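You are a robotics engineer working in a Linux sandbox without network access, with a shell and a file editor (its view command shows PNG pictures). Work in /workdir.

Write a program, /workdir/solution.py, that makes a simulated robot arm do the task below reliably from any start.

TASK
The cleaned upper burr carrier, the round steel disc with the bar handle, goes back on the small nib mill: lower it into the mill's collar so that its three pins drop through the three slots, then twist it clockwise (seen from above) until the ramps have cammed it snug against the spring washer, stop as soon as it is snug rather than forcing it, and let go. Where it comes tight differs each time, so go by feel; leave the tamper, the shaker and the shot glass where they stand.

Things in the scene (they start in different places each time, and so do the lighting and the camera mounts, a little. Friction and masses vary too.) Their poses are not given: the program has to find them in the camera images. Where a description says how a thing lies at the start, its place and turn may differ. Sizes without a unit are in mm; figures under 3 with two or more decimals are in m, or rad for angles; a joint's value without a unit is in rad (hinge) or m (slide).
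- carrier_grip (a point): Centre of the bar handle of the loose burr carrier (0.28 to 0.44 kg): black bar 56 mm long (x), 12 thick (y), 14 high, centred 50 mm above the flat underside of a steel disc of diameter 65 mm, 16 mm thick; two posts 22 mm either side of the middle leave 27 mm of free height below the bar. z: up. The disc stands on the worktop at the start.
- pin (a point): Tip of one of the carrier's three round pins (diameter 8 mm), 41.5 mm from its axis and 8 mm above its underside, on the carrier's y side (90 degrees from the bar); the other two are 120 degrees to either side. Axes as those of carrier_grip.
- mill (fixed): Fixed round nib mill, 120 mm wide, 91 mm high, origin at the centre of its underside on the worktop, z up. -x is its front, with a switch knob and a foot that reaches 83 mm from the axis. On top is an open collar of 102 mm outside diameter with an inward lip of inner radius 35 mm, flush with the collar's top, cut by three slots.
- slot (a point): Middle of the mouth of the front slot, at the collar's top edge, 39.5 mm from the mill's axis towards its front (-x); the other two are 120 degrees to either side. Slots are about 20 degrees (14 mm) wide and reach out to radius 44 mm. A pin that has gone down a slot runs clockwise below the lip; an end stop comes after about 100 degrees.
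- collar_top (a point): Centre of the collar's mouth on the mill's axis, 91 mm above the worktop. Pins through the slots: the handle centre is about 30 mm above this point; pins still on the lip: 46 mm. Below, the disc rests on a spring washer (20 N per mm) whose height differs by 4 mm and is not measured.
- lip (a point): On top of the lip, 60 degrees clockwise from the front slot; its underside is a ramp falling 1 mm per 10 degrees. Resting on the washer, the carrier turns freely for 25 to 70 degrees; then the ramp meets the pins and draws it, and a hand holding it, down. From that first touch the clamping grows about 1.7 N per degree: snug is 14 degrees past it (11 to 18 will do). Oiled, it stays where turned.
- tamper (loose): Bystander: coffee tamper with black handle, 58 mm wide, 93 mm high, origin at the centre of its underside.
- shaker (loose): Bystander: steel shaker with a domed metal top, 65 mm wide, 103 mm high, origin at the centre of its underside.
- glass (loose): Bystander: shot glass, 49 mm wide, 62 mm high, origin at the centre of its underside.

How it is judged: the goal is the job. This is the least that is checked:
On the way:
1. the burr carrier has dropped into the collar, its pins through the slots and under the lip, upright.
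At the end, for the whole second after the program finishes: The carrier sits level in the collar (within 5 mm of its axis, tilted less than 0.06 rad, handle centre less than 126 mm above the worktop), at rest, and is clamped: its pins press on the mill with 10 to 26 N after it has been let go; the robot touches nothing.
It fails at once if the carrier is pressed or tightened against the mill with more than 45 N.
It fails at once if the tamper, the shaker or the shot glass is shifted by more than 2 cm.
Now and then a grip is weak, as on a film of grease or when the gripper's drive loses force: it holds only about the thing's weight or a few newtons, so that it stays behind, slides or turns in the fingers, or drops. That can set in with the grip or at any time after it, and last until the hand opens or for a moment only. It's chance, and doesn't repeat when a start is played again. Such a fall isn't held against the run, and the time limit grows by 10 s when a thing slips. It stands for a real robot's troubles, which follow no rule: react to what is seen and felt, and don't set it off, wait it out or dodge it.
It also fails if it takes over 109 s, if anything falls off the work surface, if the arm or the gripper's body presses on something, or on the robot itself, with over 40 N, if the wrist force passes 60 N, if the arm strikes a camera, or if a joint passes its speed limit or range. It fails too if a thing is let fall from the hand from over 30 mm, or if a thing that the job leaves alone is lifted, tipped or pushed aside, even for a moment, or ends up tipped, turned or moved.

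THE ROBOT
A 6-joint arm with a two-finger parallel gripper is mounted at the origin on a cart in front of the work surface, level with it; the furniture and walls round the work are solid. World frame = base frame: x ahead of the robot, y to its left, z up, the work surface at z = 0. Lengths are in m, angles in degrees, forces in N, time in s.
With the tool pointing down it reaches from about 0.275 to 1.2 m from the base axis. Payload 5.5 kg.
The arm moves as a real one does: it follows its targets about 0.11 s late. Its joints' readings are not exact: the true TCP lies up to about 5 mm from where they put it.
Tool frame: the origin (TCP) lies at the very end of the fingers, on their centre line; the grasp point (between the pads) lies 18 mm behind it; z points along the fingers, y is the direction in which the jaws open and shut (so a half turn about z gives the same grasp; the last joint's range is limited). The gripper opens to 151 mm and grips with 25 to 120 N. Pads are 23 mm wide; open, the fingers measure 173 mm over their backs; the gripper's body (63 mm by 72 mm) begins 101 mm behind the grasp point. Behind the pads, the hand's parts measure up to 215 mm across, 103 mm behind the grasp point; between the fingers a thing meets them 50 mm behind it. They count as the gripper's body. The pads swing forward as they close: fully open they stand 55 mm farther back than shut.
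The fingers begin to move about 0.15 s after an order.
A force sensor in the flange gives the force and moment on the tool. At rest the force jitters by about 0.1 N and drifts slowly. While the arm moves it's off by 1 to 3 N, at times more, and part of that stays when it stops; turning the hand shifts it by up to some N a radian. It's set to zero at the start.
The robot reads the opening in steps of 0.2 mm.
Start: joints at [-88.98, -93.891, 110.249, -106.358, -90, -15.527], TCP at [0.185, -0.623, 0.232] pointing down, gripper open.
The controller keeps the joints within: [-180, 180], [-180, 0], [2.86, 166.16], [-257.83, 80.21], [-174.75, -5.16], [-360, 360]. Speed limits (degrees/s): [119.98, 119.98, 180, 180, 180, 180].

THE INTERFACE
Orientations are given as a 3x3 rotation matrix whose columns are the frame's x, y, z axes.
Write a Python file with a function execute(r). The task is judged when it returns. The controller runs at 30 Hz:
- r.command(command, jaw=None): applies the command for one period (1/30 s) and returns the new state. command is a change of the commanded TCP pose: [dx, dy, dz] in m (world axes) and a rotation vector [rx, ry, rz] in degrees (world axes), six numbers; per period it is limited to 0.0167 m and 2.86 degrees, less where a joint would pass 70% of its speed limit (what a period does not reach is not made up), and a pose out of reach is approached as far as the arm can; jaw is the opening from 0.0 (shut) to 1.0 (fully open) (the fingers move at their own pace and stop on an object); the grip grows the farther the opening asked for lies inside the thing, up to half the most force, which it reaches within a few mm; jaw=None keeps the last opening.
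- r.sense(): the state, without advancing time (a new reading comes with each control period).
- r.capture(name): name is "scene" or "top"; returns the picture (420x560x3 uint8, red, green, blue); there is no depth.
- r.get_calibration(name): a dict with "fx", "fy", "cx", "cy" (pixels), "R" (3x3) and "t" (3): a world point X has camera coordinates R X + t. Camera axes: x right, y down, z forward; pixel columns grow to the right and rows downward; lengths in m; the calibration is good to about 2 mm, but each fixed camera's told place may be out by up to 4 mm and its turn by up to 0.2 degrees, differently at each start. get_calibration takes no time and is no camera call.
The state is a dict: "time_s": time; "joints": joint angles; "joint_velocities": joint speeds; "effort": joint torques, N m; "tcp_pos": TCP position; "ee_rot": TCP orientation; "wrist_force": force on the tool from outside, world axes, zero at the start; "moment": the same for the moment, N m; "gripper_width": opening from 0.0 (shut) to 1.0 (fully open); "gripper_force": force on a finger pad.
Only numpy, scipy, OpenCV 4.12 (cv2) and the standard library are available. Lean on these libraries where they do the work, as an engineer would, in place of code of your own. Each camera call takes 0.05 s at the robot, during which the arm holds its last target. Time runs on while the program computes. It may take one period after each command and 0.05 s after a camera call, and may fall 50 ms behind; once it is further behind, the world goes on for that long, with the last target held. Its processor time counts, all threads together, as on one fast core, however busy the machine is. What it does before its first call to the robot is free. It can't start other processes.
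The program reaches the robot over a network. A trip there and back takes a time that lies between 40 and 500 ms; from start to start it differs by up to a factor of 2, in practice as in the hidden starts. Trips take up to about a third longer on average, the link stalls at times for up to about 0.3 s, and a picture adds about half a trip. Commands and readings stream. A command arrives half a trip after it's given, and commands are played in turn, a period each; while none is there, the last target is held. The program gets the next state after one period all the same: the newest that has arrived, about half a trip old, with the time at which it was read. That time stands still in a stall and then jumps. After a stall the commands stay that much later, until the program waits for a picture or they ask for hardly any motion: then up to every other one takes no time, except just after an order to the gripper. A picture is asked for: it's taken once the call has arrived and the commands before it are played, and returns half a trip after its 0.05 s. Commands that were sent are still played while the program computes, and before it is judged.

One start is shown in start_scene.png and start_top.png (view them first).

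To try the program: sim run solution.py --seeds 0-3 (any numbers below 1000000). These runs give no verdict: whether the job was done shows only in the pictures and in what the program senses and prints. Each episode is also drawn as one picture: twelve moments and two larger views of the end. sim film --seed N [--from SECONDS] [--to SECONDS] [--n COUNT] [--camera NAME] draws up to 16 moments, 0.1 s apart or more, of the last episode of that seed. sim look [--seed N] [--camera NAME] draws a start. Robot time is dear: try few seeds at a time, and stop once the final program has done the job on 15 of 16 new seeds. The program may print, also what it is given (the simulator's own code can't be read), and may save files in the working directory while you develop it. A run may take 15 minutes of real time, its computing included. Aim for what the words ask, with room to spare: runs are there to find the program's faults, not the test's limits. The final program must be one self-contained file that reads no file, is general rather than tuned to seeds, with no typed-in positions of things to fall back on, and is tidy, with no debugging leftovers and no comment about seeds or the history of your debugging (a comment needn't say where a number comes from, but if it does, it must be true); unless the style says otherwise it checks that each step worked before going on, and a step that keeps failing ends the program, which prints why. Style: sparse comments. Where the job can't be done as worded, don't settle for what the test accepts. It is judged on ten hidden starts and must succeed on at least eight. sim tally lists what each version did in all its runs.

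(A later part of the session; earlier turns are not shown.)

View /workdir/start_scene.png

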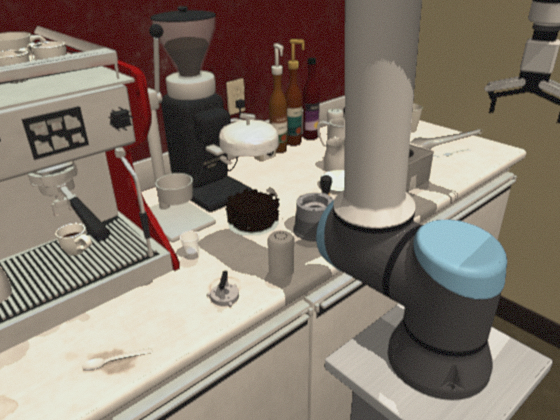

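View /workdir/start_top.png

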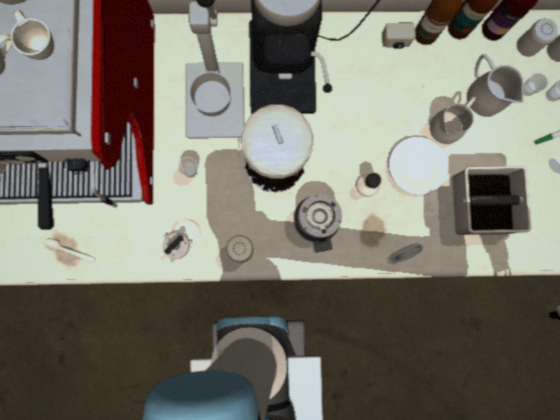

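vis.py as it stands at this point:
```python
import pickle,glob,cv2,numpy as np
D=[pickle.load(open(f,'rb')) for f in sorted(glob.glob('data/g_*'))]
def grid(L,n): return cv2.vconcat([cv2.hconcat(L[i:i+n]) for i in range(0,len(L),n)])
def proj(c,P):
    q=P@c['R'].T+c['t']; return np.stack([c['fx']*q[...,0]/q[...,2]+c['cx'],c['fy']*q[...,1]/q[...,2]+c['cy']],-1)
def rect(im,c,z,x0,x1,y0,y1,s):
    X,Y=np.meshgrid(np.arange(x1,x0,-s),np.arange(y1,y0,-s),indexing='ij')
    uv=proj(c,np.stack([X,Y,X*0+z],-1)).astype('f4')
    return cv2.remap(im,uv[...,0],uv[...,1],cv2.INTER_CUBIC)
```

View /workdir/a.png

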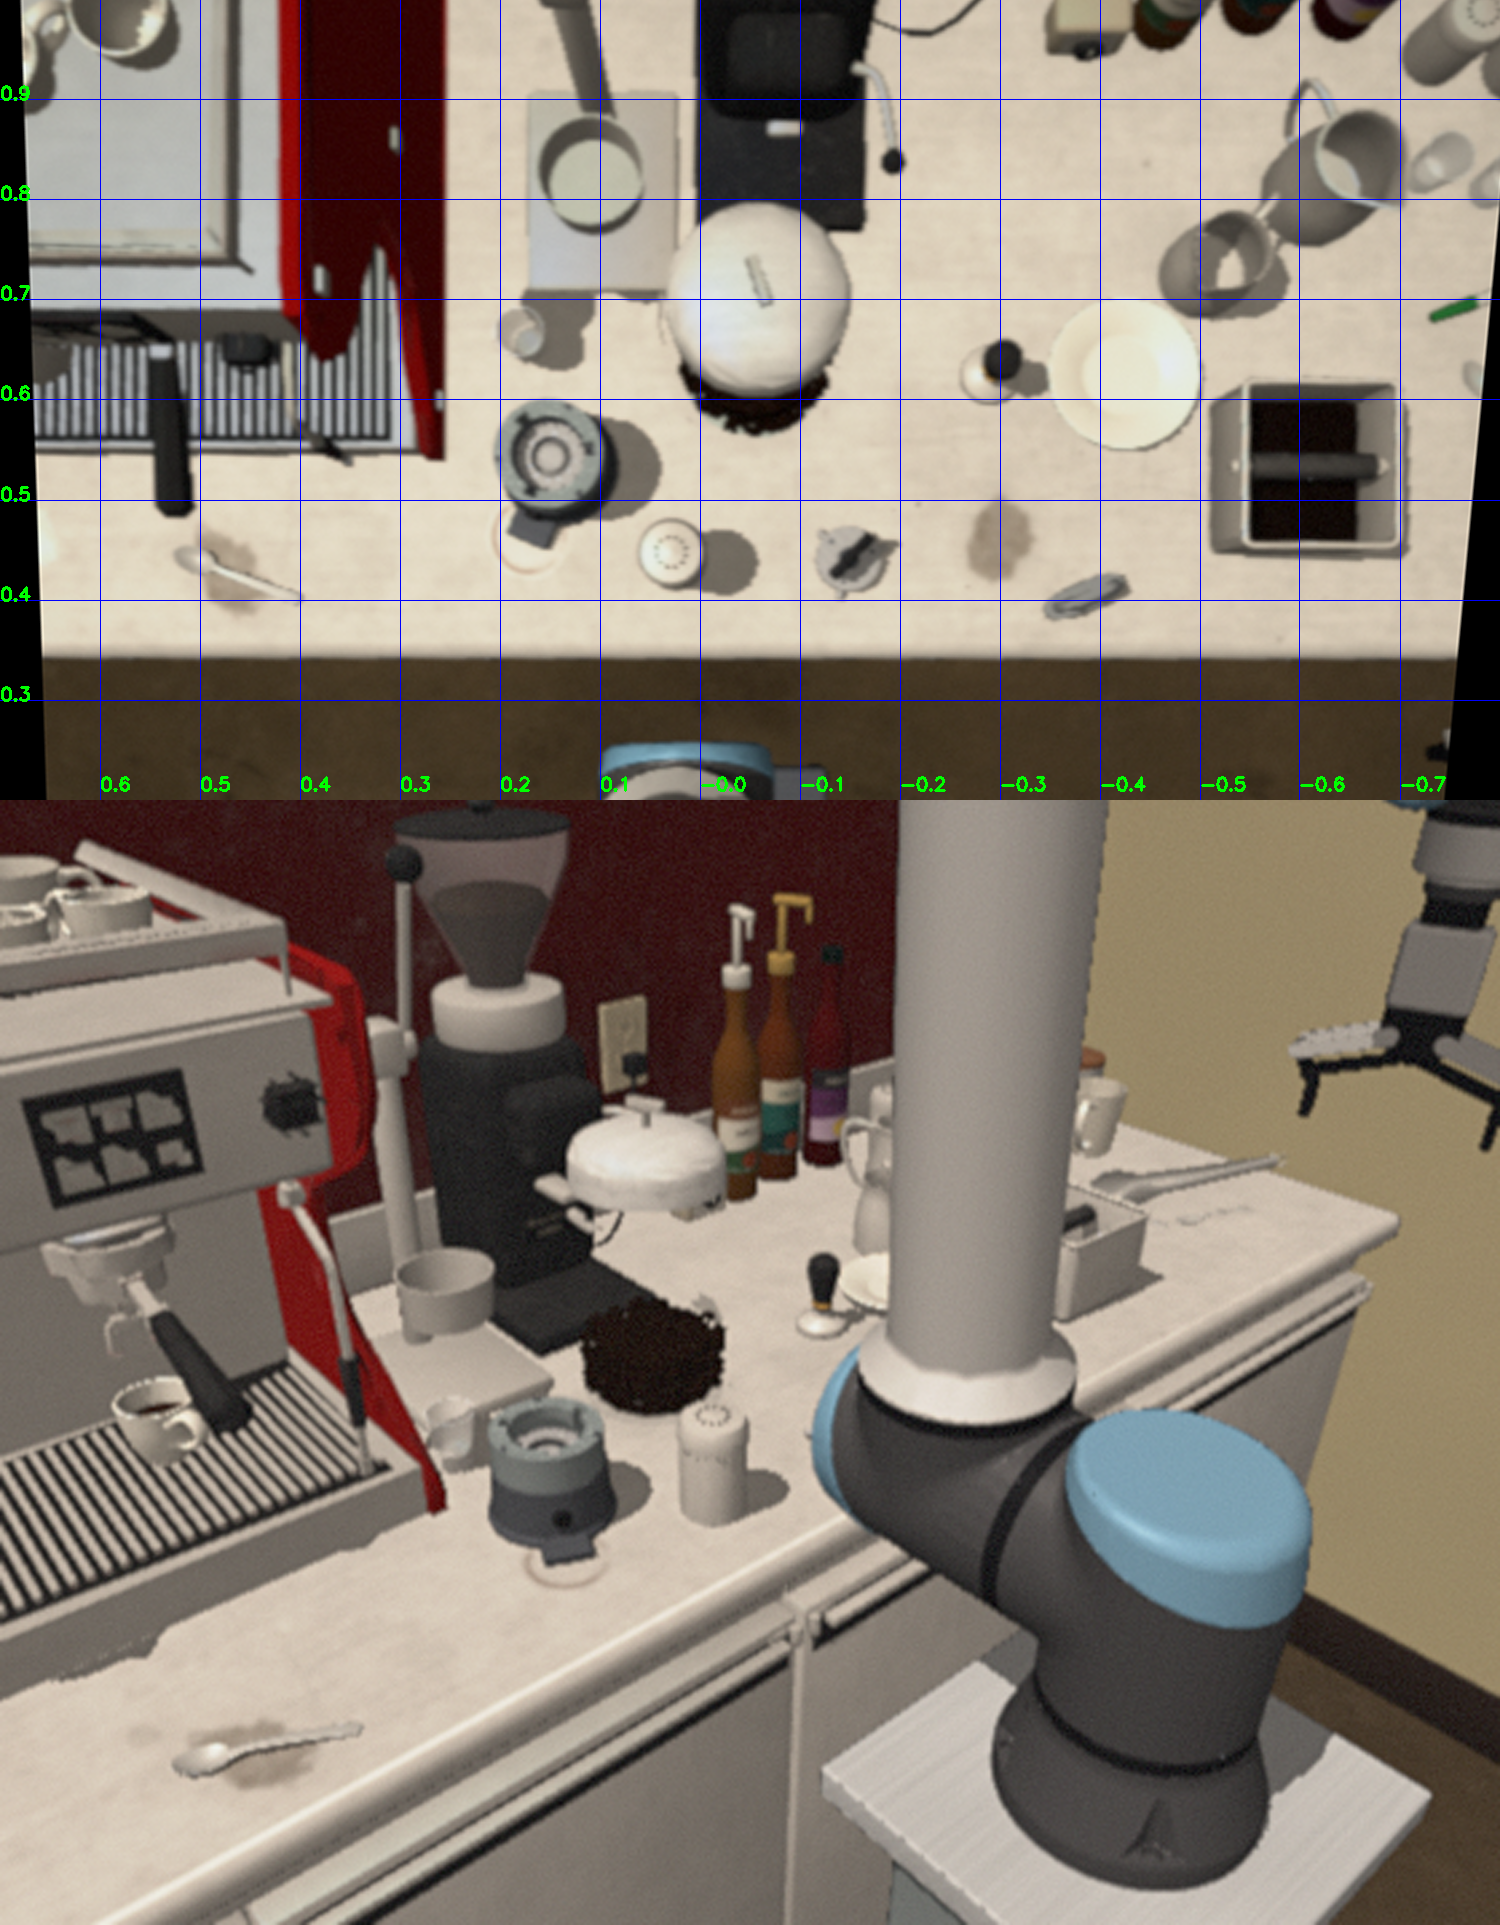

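```bash
cd /workdir; cat > t1.py <<'E'
from vis import *
S=0.002
def ncc(a,t,m): 
    return np.nan_to_num(cv2.matchTemplate(a,t.astype('f4'),cv2.TM_CCOEFF_NORMED,mask=m.astype('f4')))
M=[];C=[];out=[]
for d in D:
    im=np.mean(d['top'],0).astype('f4');g=im.mean(2);c=d['top_cal']
    a=rect(g,c,0.091,0.27,0.75,-0.45,0.36,S)
    k=np.arange(-34,35)*2.;X,Y=np.meshgrid(k,k,indexing='ij');R=np.hypot(X,Y)
    t=np.interp(R,[0,28,32,50,54,62,70],[.6,.65,.3,.35,.5,.9,1])
    s=ncc(a,t,R<68);i,j=np.unravel_index(s.argmax(),s.shape);m=np.array([.75-(i+34)*S,.36-(j+34)*S]);sm=s.max()
    s2=s.copy();cv2.circle(s2,(j,i),25,0,-1)
    M.append(rect(im,c,.091,m[0]-.1,m[0]+.07,m[1]-.08,m[1]+.08,.0005)[:340,:320])
    a=rect(g,c,0.057,0.27,0.75,-0.45,0.36,S)
    k=np.arange(-20,21)*2.;X,Y=np.meshgrid(k,k,indexing='ij');R=np.hypot(X,Y)
    ss=[]
    for th in np.radians(np.arange(0,180,10)):
        u=X*np.cos(th)+Y*np.sin(th);v=-X*np.sin(th)+Y*np.cos(th)
        t=cv2.GaussianBlur(1-((abs(u)<28)&(abs(v)<6)).astype('f4'),(0,0),1)
        ss.append(cv2.matchTemplate(a,t,cv2.TM_CCOEFF_NORMED))
    ss=np.array(ss);n,i,j=np.unravel_index(ss.argmax(),ss.shape);p=np.array([.75-(i+20)*S,.36-(j+20)*S])
    s3=ss.max(0);cv2.circle(s3,(j,i),25,0,-1)
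    print(m.round(3),sm.round(2),s2.max().round(2),p.round(3),n*10,ss.max().round(2),s3.max().round(2))
    C.append(rect(im,c,.057,p[0]-.055,p[0]+.055,p[1]-.055,p[1]+.055,.11/320)[:320,:320])
cv2.imwrite('a.png',np.clip(cv2.vconcat([grid(M,6),grid(C,6)]),0,255).astype('u1')[...,::-1])
E
python3 t1.py
```

View /workdir/a.png

```text
[0.52  0.126] 0.48 0.32 [ 0.702 -0.058] 20 0.79 0.78
[0.462 0.094] 0.49 0.36 [ 0.444 -0.222] 110 0.92 0.71
[ 0.506 -0.224] 0.46 0.34 [ 0.708 -0.056] 20 0.91 0.79
[ 0.458 -0.212] 0.45 0.31 [0.484 0.112] 150 0.86 0.68
[ 0.494 -0.208] 0.51 0.34 [0.518 0.076] 90 0.91 0.89
[0.46  0.094] 0.51 0.34 [ 0.39  -0.172] 170 0.93 0.9
[0.494 0.15 ] 0.51 0.37 [ 0.702 -0.062] 20 0.88 0.85
[ 0.49  -0.238] 0.54 0.39 [ 0.694 -0.054] 20 0.86 0.86
[0.5  0.09] 0.53 0.36 [ 0.696 -0.06 ] 20 0.83 0.76
[0.444 0.172] 0.63 0.37 [ 0.498 -0.276] 140 0.82 0.79
[ 0.514 -0.208] 0.57 0.33 [ 0.698 -0.06 ] 20 0.88 0.85
[0.436 0.15 ] 0.49 0.34 [ 0.7   -0.056] 20 0.9 0.89
```

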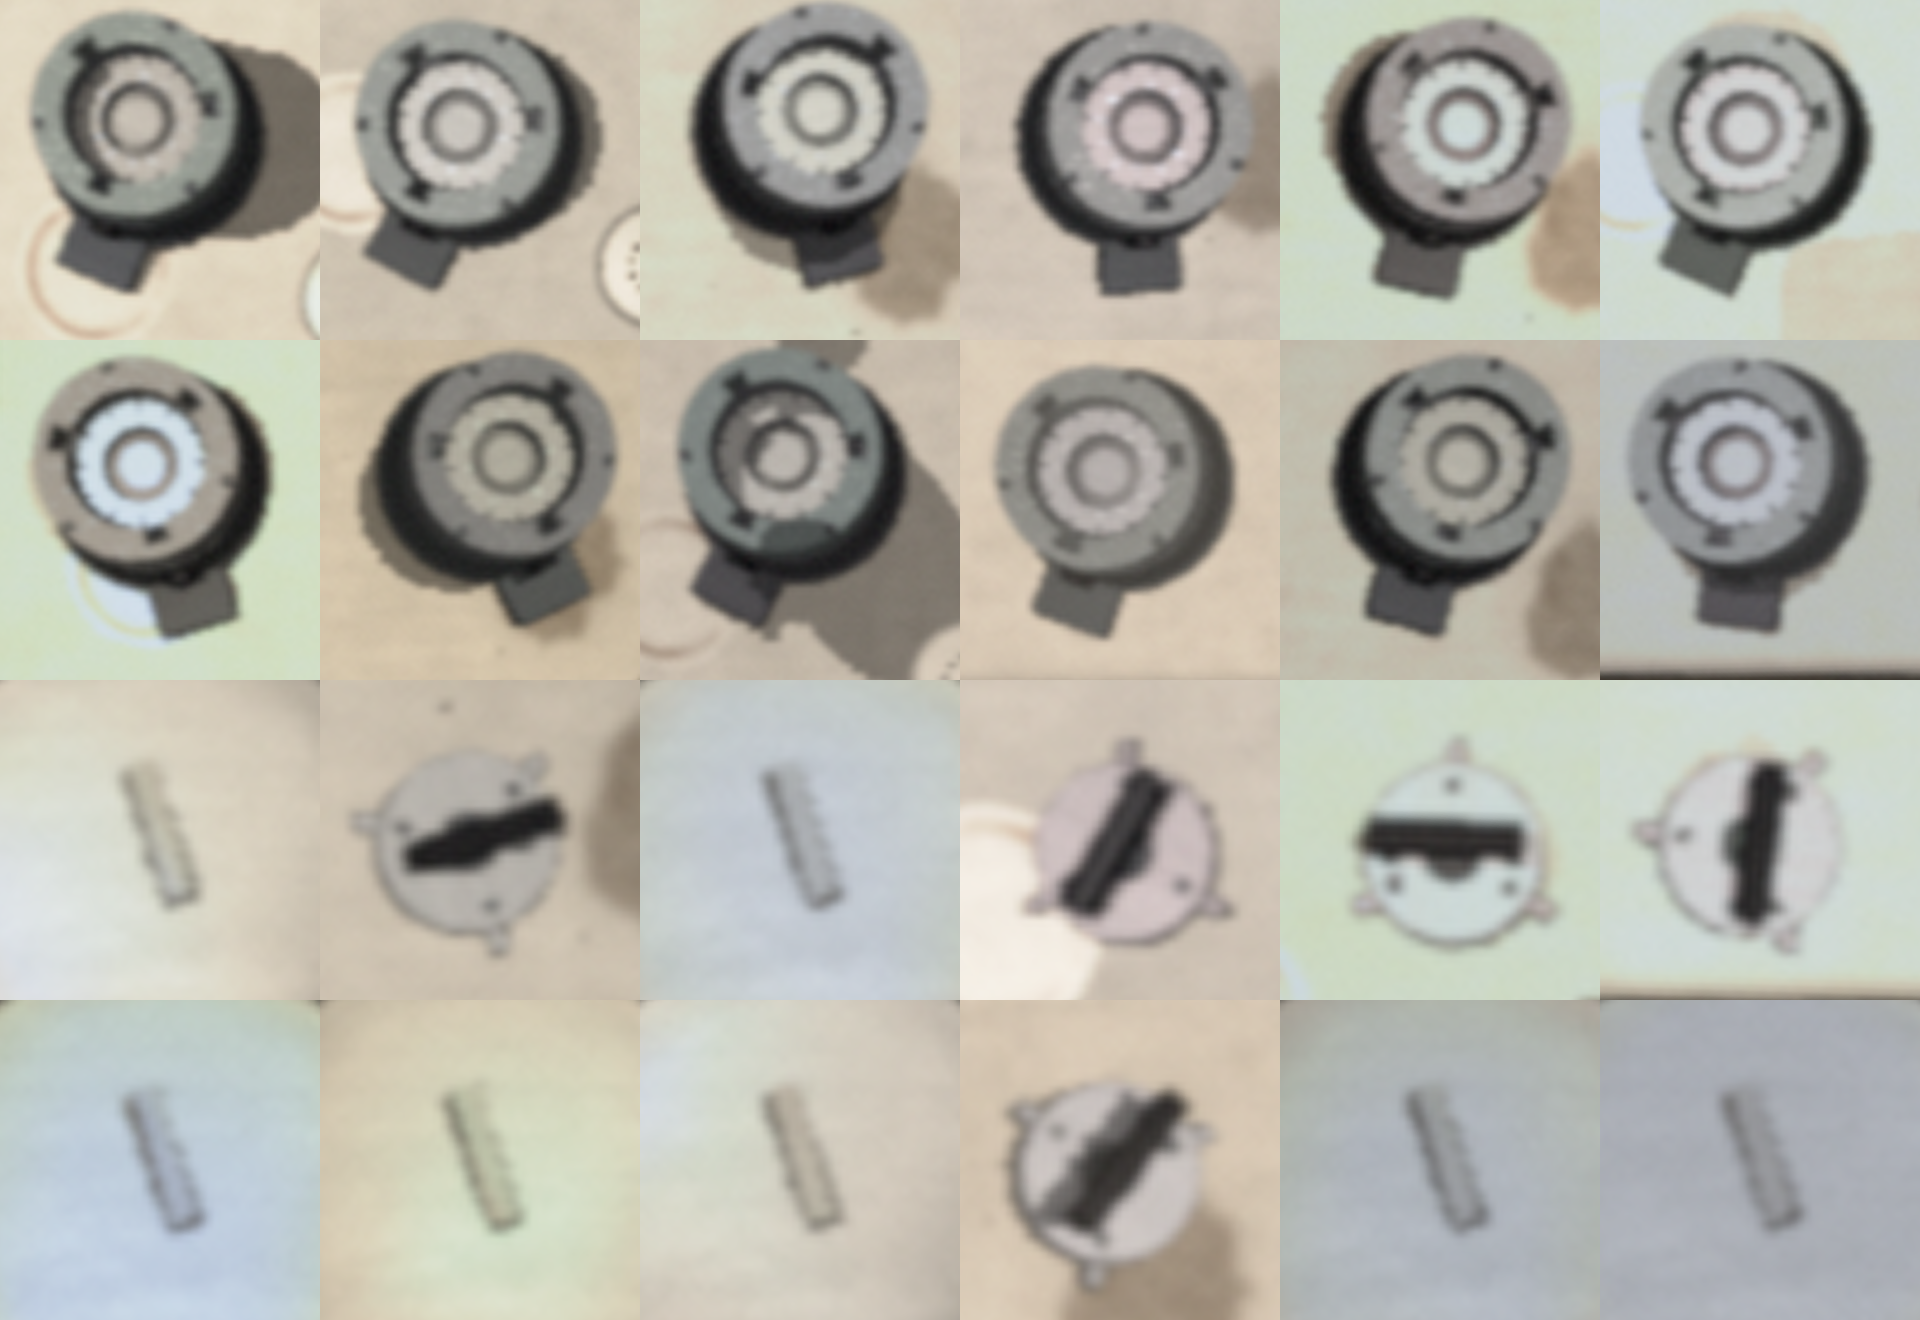

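```bash
cd /workdir; cat > vision.py <<'E'
import cv2
import numpy as np
from scipy.optimize import least_squares
from scipy.special import expit

# Lengths are in mm and angles in degrees throughout.
SEARCH_X, SEARCH_Y = (290, 720), (-420, 340)
COLLAR_Z, BAR_Z = 91.0, 50.0


def unit(angle):
    return np.array([np.cos(np.radians(angle)), np.sin(np.radians(angle))])


def wrap(angle, period=360):
    return (angle + period / 2) % period - period / 2


class View:
    """A picture with its calibration."""

    def __init__(self, image, cal):
        self.grey = image.mean(axis=2).astype(np.float32)
        self.K = np.array([[cal["fx"], 0, cal["cx"]], [0, cal["fy"], cal["cy"]], [0, 0, 1]])
        self.R, self.t = np.array(cal["R"]), 1000 * np.array(cal["t"])
        self.eye = -self.R.T @ self.t

    def plan(self, z, step):
        """The search area as a map of the plane at height z, rows along x."""
        grid = np.array([[0, step, SEARCH_X[0]], [step, 0, SEARCH_Y[0]], [0, 0, z]])
        H = self.K @ (self.R @ grid + np.outer(self.t, [0, 0, 1]))
        size = (np.ptp(SEARCH_Y) // step, np.ptp(SEARCH_X) // step)
        return cv2.warpPerspective(self.grey, H, size, flags=cv2.INTER_LINEAR | cv2.WARP_INVERSE_MAP)

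    def patch(self, point, half):
        """Pixels round a point, and their rays' horizontal run per unit of height."""
        p = self.K @ (self.R @ point + self.t)
        u, v = np.round(p[:2] / p[2]).astype(int)
        cols, rows = np.meshgrid(np.arange(u - half, u + half + 1), np.arange(v - half, v + half + 1))
        rays = np.dstack([cols, rows, np.ones_like(cols)]) @ np.linalg.inv(self.K).T @ self.R
        return self.grey[rows, cols], (rays[..., 0] + 1j * rays[..., 1]) / rays[..., 2]


# Shapes are soft masks over complex plane coordinates; at(z) gives those of each pixel at height z.
def soft(distance):
    return expit(-distance / 0.95)


def disc(p, radius):
    return soft(abs(p) - radius)


def box(p, half_x, half_y):
    return soft(abs(p.real) - half_x) * soft(abs(p.imag) - half_y)


def union(masks):
    return np.maximum.reduce(list(masks))


THIRDS = np.exp(2j * np.pi * np.arange(3) / 3)
G=dict(fw=21.,fz=6.,r0=60.,z0=6.,r1=54.,z1=50.,bz=70.,br=31.,ro=18.,ri=14.,sr=47.,sw=6.5,cs=22.,hub=12.,hz=19.,post=5.)

def mill_layers(at):
    top, burr = at(COLLAR_Z), at(G['bz'])
    mouth = disc(top, 35)
    slots = union(box(top * k + 37, 7, G['sw']) for k in THIRDS)
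    return [box(at(G['fz']) + 63, 20, G['fw']),
            union(disc(at(z), radius) for z, radius in ((G['z0'], G['r0']), (G['z1'], G['r1']), (70, 51))),
            disc(top, 51),
            union(disc(top * k - G['sr'], 2.2) for k in THIRDS),
            slots, mouth,
            mouth * disc(burr, G['br']), disc(burr, G['ro']), disc(burr, G['ri'])]


def carrier_layers(at):
    face = at(16)
    return [union(disc(at(z), 32.5) for z in (0, 8)),
            union(box(at(8) * k - 35j, 4, 6.5) for k in THIRDS),
            disc(face, 32.5),
            union(disc(face * k - G['cs']*1j, 2.5) for k in THIRDS),
            disc(at(G['hz']), G['hub']),
            union(disc(at(z) - x, G['post']) for z in (18, 28, 38) for x in (-22, 22)),
            union(box(at(z), 28, 6) for z in (44, 50, 56))]


def fit(view, layers, guess, z, half, dbg=False):
    """Refine (x, y, yaw) by painting the layers in their best shades; also the share left unexplained."""
    pixels, run = view.patch(np.array([*guess[:2], z]), half)
    eye = complex(*view.eye[:2])

    def detail(image):
        image = image.astype(np.float64)
        return (image - cv2.GaussianBlur(image, (0, 0), 2.5)).ravel()

    seen = detail(pixels)

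    def residual(pose):
        turn, origin = np.exp(-1j * np.radians(pose[2])), complex(*pose[:2])
        clear, columns = 1.0, []
        for mask in reversed(layers(lambda h: (eye + run * (h - view.eye[2]) - origin) * turn)):
            columns.append(detail(mask * clear))
            clear = clear * (1 - mask)
        A = np.array(columns).T
        return seen - A @ np.linalg.lstsq(A, seen, rcond=None)[0]

    best = least_squares(residual, guess, loss="soft_l1", f_scale=0.3 * seen.std(), xtol=1e-4, ftol=1e-4, max_nfev=15)
    if dbg: return best, seen, residual
    return best.x, best.fun.var() / seen.var()


def peak(score, step, margin):
    i, j = np.unravel_index(score.argmax(), score.shape)
    return SEARCH_X[0] + (i + margin) * step, SEARCH_Y[0] + (j + margin) * step


def template_grid(step, margin):
    k = np.arange(-margin, margin + 1) * step
    return k[:, None] + 1j * k[None, :]


def find_mill(view):
    step, margin = 3, 25
    p = template_grid(step, margin)
    template = np.interp(abs(p), [0, 26, 33, 52, 66], [0.7, 0.7, 0.3, 0.3, 1]).astype(np.float32)
    score = cv2.matchTemplate(view.plan(70, step), template, cv2.TM_CCOEFF_NORMED)
    centre = complex(*peak(score, step, margin))
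    floor = view.plan(6, step)
    yaws = np.arange(-180, 180, 3)
    foot = centre - np.exp(1j * np.radians(yaws))[:, None] * (np.arange(68, 81, 4)[:, None] + 1j * np.arange(-18, 19, 6)).ravel()
    shade = cv2.remap(floor, np.float32((foot.imag - SEARCH_Y[0]) / step), np.float32((foot.real - SEARCH_X[0]) / step),
                      cv2.INTER_LINEAR, borderMode=cv2.BORDER_REPLICATE).mean(axis=1)
    s2=score.copy();i,j=np.unravel_index(score.argmax(),score.shape);cv2.circle(s2,(j,i),15,0,-1);print('mill',score.max(),s2.max())
    return fit(view, mill_layers, [centre.real, centre.imag, yaws[shade.argmin()]], 50, 40)


def find_carrier(view):
    step, margin = 2, 18
    p, plan = template_grid(step, margin), view.plan(BAR_Z, step)
    yaws, scores = np.arange(0, 180, 10), []
    for yaw in yaws:
        template = np.float32(-box(p * np.exp(-1j * np.radians(yaw)), 28, 7))
        scores.append(cv2.matchTemplate(plan, template, cv2.TM_CCOEFF_NORMED)
                      * np.maximum(cv2.matchTemplate(plan, template, cv2.TM_CCOEFF), 0) ** 0.5)
    scores = np.array(scores)
    yaw = yaws[scores.max(axis=(1, 2)).argmax()]
    x, y = peak(scores.max(axis=0), step, margin)
    score=scores.max(0);s2=score.copy();i,j=np.unravel_index(score.argmax(),score.shape);cv2.circle(s2,(j,i),20,0,-1);print('car',score.max(),s2.max(),peak(s2,step,margin))
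    fits = [fit(view, carrier_layers, [x, y, yaw + flip], 25, 22) for flip in (0, 180)]
    print([f[1] for f in fits])
    return min(fits, key=lambda f: f[1])
E
cat > t2.py <<'E'
from vis import *
from vision import *
import time
cv2.setNumThreads(1)
out=[];P=[]
for d in D:
    v=View(np.mean(d['top'],0),d['top_cal']);t=time.process_time()
    m=find_mill(v);c=find_carrier(v);print(m,c,time.process_time()-t);P.append((m[0],c[0]))
    for L,p,z,h in((mill_layers,m[0],50,40),(carrier_layers,c[0],25,22)):
        b,s,_=fit(v,L,p,z,h,True);n=2*h+1
        out.append(cv2.resize(np.clip(128+3*np.hstack([s.reshape(n,n),b.fun.reshape(n,n)]),0,255).astype('u1'),(480,240),interpolation=cv2.INTER_CUBIC))
cv2.imwrite('a.png',grid(out,4));pickle.dump(P,open('P.pkl','wb'))
E
OMP_NUM_THREADS=1 python3 t2.py
```

View /workdir/a.png

```text
mill 0.67064065 0.47204542
car 102.63348 98.28916 (np.int64(562), np.int64(258))
[np.float64(0.5481349417318385), np.float64(0.4821306311246117)]
(array([517.72822163, 126.56021542, 101.08011903]), np.float64(0.9462627506359519)) (array([ 440.69980469, -148.49344557,  317.12946992]), np.float64(0.4821306311246117)) 0.567414952
mill 0.6553694 0.42466345
car 127.07226 97.57613 (np.int64(560), np.int64(256))
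[np.float64(0.17111342380291095), np.float64(0.2150989822296342)]
(array([471.09822767, 106.05771371, -27.85652305]), np.float64(0.29785044234752417)) (array([ 445.6829689 , -224.35570501,  107.75196737]), np.float64(0.17111342380291095)) 0.717634646
mill 0.6360414 0.50827616
car 115.9681 94.31876 (np.int64(564), np.int64(256))
[np.float64(0.36988789797452026), np.float64(0.29058699257420617)]
(array([ 509.72789224, -230.79640245,  148.10639205]), np.float64(0.9249706936684062)) (array([473.12231355, 224.5199279 , 329.61190613]), np.float64(0.29058699257420617)) 0.3932447379999999
mill 0.59439456 0.39593497
car 122.17123 96.174 (np.int64(556), np.int64(252))
[np.float64(0.20777618841723147), np.float64(0.29786655346592933)]
(array([ 466.28735715, -227.58545596,    4.46137562]), np.float64(0.1857147369964028)) (array([483.85172471, 115.0038639 , 148.99797549]), np.float64(0.20777618841723147)) 0.746501496
mill 0.6592819 0.49994272
car 128.91458 96.77811 (np.int64(496), np.int64(-170))
[np.float64(0.2057528142578941), np.float64(0.14861082811716936)]
(array([ 497.44799635, -213.04194241,  125.36680513]), np.float64(0.9288292173989057)) (array([519.39922389,  75.37588604, 268.10191338]), np.float64(0.14861082811716936)) 0.47575831999999973
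mill 0.6604937 0.49665412
car 134.96068 101.102646 (np.int64(432), np.int64(64))
[np.float64(0.26848162403471476), np.float64(0.2031226593624426)]
(array([453.70403607,  94.82698316, -36.44233334]), np.float64(0.9034068952991984)) (array([ 389.34928029, -172.39881353,  351.88202041]), np.float64(0.2031226593624426)) 0.7183459770000002
mill 0.68318826 0.4892214
car 114.64058 98.83981 (np.int64(502), np.int64(110))
[np.float64(0.17655137169577625), np.float64(0.14270151078391838)]
(array([ 498.00077978,  154.11041739, -126.91463098]), np.float64(0.928255379493398)) (array([ 405.61568582, -267.26471557,  264.62386409]), np.float64(0.14270151078391838)) 0.7709815239999998
mill 0.7321339 0.44669753
car 115.246254 91.47552 (np.int64(554), np.int64(260))
[np.float64(0.31037379283579264), np.float64(0.22098045796646384)]
(array([ 495.97379578, -247.35824913,   31.17192282]), np.float64(0.8692171546116657)) (array([551.87561645, 100.3982506 , 339.85299737]), np.float64(0.22098045796646384)) 0.8110743120000006
mill 0.66342694 0.48733944
car 97.40442 90.12301 (np.int64(552), np.int64(254))
[np.float64(0.3317122222540752), np.float64(0.35925728887326347)]
(array([ 500.19737844,   88.89211147, -150.02672687]), np.float64(0.9301538697515417)) (array([ 527.48596904, -204.48159427,  125.18628474]), np.float64(0.3317122222540752)) 0.8470782839999993
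mill 0.779164 0.415296
car 111.11984 86.16505 (np.int64(588), np.int64(-100))
[np.float64(0.4194442735814372), np.float64(0.3771850117472624)]
(array([450.3696739 , 184.35756239, -20.11365691]), np.float64(0.23479742903934464)) (array([ 498.91402619, -279.265358  ,  322.19000491]), np.float64(0.3771850117472624)) 0.6850632520000008
mill 0.6769012 0.474902
car 118.660194 91.8456 (np.int64(522), np.int64(-170))
[np.float64(0.3246732627550681), np.float64(0.2154027588846974)]
(array([ 517.64142774, -205.35686222,  130.41768196]), np.float64(0.9106127970335245)) (array([465.90339001, 201.22690374, 324.01536573]), np.float64(0.2154027588846974)) 0.8716936950000012
mill 0.6775892 0.50630397
car 111.28529 81.458984 (np.int64(418), np.int64(120))
[np.float64(0.2370224643709932), np.float64(0.2907110247670338)]
(array([446.26818632, 165.76205016,  -6.92985671]), np.float64(0.339636670506302)) (array([ 436.85112755, -181.05407422,  106.55048189]), np.float64(0.2370224643709932)) 0.7764697319999989
```

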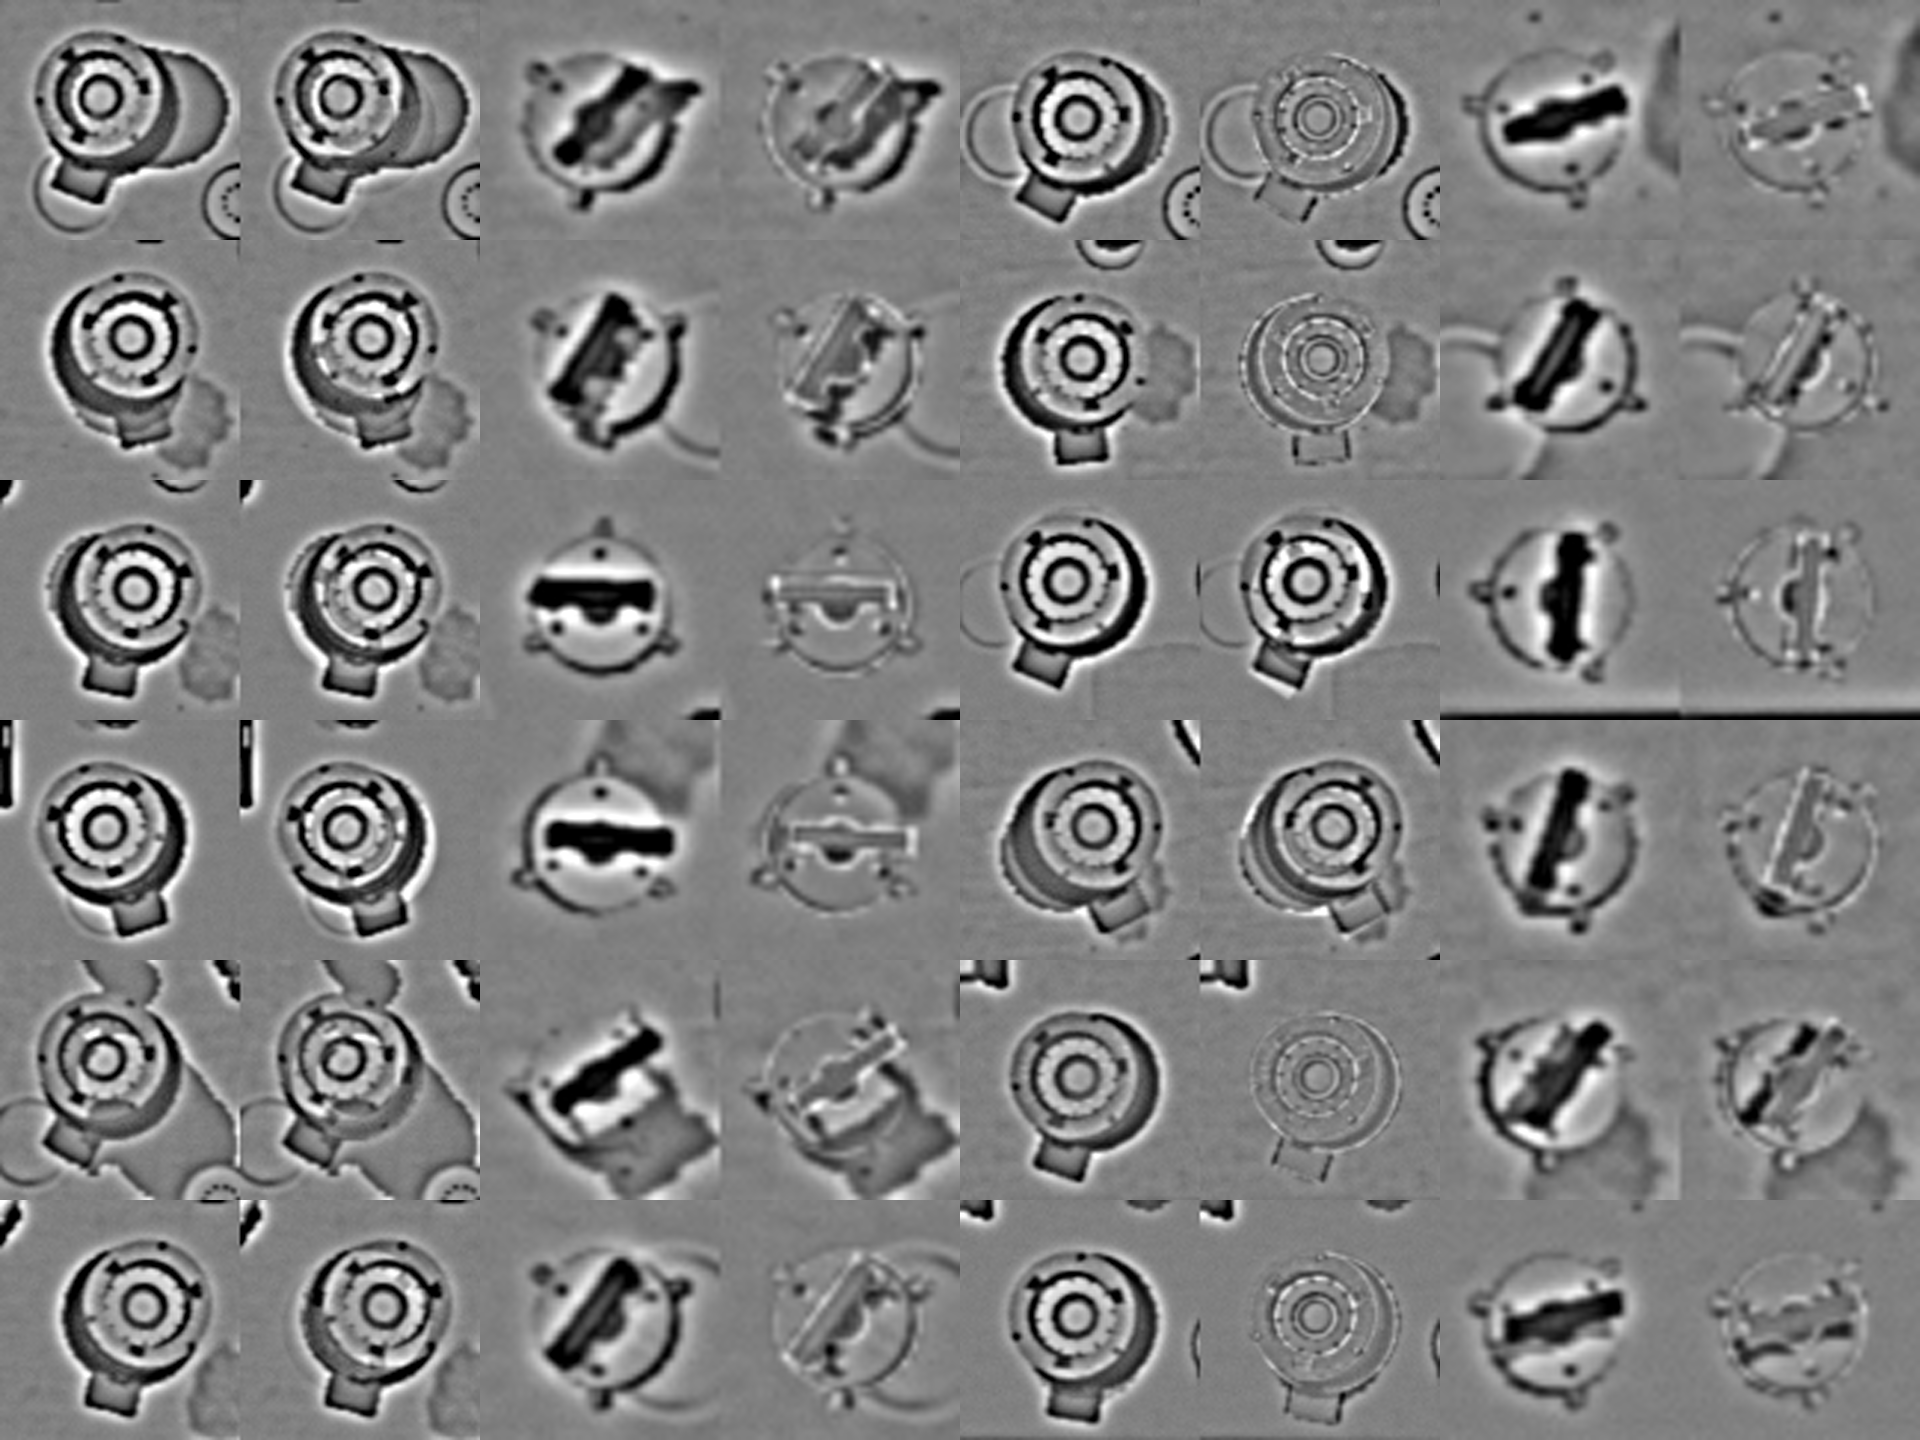

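```bash
cd /workdir; python3 - <<'E'
s=open('vision.py').read()
a=s.index("    step, margin = 3, 25");b=s.index("    floor = view.plan")
s=s[:a]+'''    step, margin = 2, 18
    p = template_grid(step, margin)
    rings = np.float32(disc(p, 31) - disc(p, 18) + disc(p, 14))
    score = cv2.matchTemplate(detail(view.plan(G['bz'], step)), detail(rings), cv2.TM_CCOEFF_NORMED)
    centre = complex(*peak(score, step, margin))
'''+s[b:]
s=s.replace('''    def detail(image):
        image = image.astype(np.float64)
        return (image - cv2.GaussianBlur(image, (0, 0), 2.5)).ravel()

    seen = detail(pixels)''','''    seen = detail(pixels).ravel()''').replace("detail(mask * clear)","detail(mask * clear).ravel()")
s=s.replace("def fit(",'''def detail(image):
    return image - cv2.GaussianBlur(image, (0, 0), 2.5)


def fit(''').replace("expit(-distance / 0.95)","expit(-distance / G['blur'])").replace("G=dict(","G=dict(blur=.95,bw=6.,bl=28.,")
s=s.replace("box(at(z), 28, 6)","box(at(z), G['bl'], G['bw'])")
open('vision.py','w').write(s)
E
OMP_NUM_THREADS=1 python3 t2.py | grep -v "^\[\|^car"
cat > t3.py <<'E'
from vis import *
import vision
from vision import *
P=pickle.load(open('P.pkl','rb'));V=[View(np.mean(d['top'],0),d['top_cal']) for d in D]
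for k,L,z,h,keys in((0,mill_layers,50,40,'blur fw fz r0 z0 r1 z1 bz br ro ri sr sw'),(1,carrier_layers,25,22,'blur cs hub hz post bw bl')):
  keys=keys.split();poses=[p[k] for p in P]
  for it in range(3):
    F=[fit(v,L,p,z,h,True) for v,p in zip(V,poses)];poses=[f[0].x for f in F]
    def f(x):
        G.update(zip(keys,x));return np.concatenate([q[2](q[0].x)/q[1].std() for q in F])
    o=least_squares(f,[G[q] for q in keys],loss='soft_l1',f_scale=.3,max_nfev=8);f(o.x)
    print(dict(zip(keys,o.x.round(2).tolist())),o.cost)
  print(np.round(np.array(poses)-[p[k] for p in P],2))
E
OMP_NUM_THREADS=1 python3 t3.py
```

```text
mill 0.7033759 0.50972366
(array([533.67500005, 139.83980648, -23.20575163]), np.float64(0.41429458224525856)) (array([ 440.69980509, -148.49344571,  317.12946994]), np.float64(0.4821306586149447)) 0.647330016
mill 0.7880601 0.52523637
(array([471.11318499, 106.06912058, -27.83816548]), np.float64(0.2843154506442751)) (array([ 445.68296908, -224.35570536,  107.75196633]), np.float64(0.17111339944667067)) 0.513482617
mill 0.7905843 0.53255963
(array([ 523.91288709, -237.54753285,   15.19305898]), np.float64(0.25077181947004007)) (array([473.12231394, 224.5199281 , 329.61190666]), np.float64(0.29058701026591893)) 0.48148961700000026
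mill 0.8033165 0.51587117
(array([ 466.30424669, -227.62485899,    4.44801669]), np.float64(0.23161211527908268)) (array([483.85172472, 115.00386368, 148.99797602]), np.float64(0.20777617227553596)) 0.44521017300000043
mill 0.7688394 0.48810622
(array([ 504.93459768, -222.5829424 ,  -12.60140978]), np.float64(0.24368197984323733)) (array([519.39922389,  75.37588594, 268.10191307]), np.float64(0.14861086120795786)) 0.432927292
mill 0.80096185 0.5070871
(array([467.65028287, 103.84017247, -24.0761647 ]), np.float64(0.13382983714458999)) (array([ 389.34928002, -172.39881359,  351.88202012]), np.float64(0.2031226626699421)) 0.5061853419999993
mill 0.7866694 0.5605344
(array([505.06398706, 162.85175641,  16.48549458]), np.float64(0.30192888075292)) (array([ 405.615686  , -267.26471548,  264.62386406]), np.float64(0.14270150384889657)) 0.536995524
mill 0.8235936 0.51558936
(array([ 503.38560443, -255.72794661,   25.04352499]), np.float64(0.4110351919907601)) (array([551.87561597, 100.39825044, 339.85299775]), np.float64(0.2209804448305086)) 0.592953703
mill 0.72623223 0.63058597
(array([515.33983253, 100.94289706, -27.43955424]), np.float64(0.4244599177088355)) (array([ 527.48596897, -204.48159415,  125.18628497]), np.float64(0.33171221298080744)) 0.638218771
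mill 0.82335466 0.47746283
(array([450.37203766, 184.36414324, -20.12669406]), np.float64(0.24560279745535954)) (array([ 498.91402672, -279.26535828,  322.19000407]), np.float64(0.37718498588823585)) 0.5115842480000001
mill 0.7528044 0.40656844
(array([ 526.10363681, -222.51411695,  -15.9343499 ]), np.float64(0.19262875027082638)) (array([465.90339004, 201.22690355, 324.01536622]), np.float64(0.21540278798737017)) 0.6055297810000004
mill 0.78744566 0.5391821
(array([446.27595042, 165.76797967,  -6.94273059]), np.float64(0.2438411308914459)) (array([ 436.85112743, -181.05407441,  106.55048088]), np.float64(0.23702245555766532)) 0.5313450629999998
{'blur': 1.33, 'fw': 22.73, 'fz': 3.3, 'r0': 59.29, 'z0': 4.23, 'r1': 49.58, 'z1': 65.5, 'bz': 68.2, 'br': 32.4, 'ro': 19.06, 'ri': 12.48, 'sr': 46.9, 'sw': 6.02} 3666.4915119416514
{'blur': 1.34, 'fw': 22.76, 'fz': 2.9, 'r0': 59.2, 'z0': 5.06, 'r1': -793.81, 'z1': -74.85, 'bz': 69.25, 'br': 32.45, 'ro': 19.03, 'ri': 12.49, 'sr': 47.0, 'sw': 6.01} 3615.180816211147
{'blur': 1.34, 'fw': 22.76, 'fz': 2.93, 'r0': 59.17, 'z0': 5.63, 'r1': -437.96, 'z1': 1143.44, 'bz': 69.89, 'br': 32.47, 'ro': 19.01, 'ri': 12.49, 'sr': 47.05, 'sw': 5.99} 3598.4449175437985
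[[-0.2  -0.22  0.03]
 [-0.18 -0.21 -0.33]
 [-0.16  0.35  0.69]
 [-0.07  0.33  0.51]
 [-0.14  0.2   0.35]
 [-0.13 -0.3  -0.38]
 [-0.13 -0.2  -0.09]
 [-0.08  0.38  0.3 ]
 [-0.24 -0.23  0.12]
 [-0.07 -0.4  -0.67]
 [-0.06  0.3   0.25]
 [ 0.07 -0.3  -0.26]]
{'blur': 1.37, 'cs': 23.74, 'hub': 10.21, 'hz': 16.82, 'post': 6.58, 'bw': 5.66, 'bl': 27.12} 1072.182369903386
{'blur': 1.35, 'cs': 23.8, 'hub': 10.2, 'hz': 15.78, 'post': 6.21, 'bw': 5.55, 'bl': 27.02} 1059.0976043148391
{'blur': 1.35, 'cs': 23.81, 'hub': 10.2, 'hz': 15.37, 'post': 6.09, 'bw': 5.52, 'bl': 26.99} 1056.6038539374288
[[ 0.11 -0.16  0.09]
 [ 0.24 -0.02 -0.02]
 [-0.01  0.3  -0.22]
 [ 0.23  0.28 -0.11]
 [ 0.09 -0.22  0.24]
 [ 0.07 -0.13  0.1 ]
 [ 0.12 -0.09 -0.41]
 [ 0.33 -0.19 -0.04]
 [ 0.19 -0.01 -0.32]
 [ 0.04 -0.32  0.05]
 [ 0.02  0.25  0.03]
 [ 0.08 -0.05  0.15]]
```

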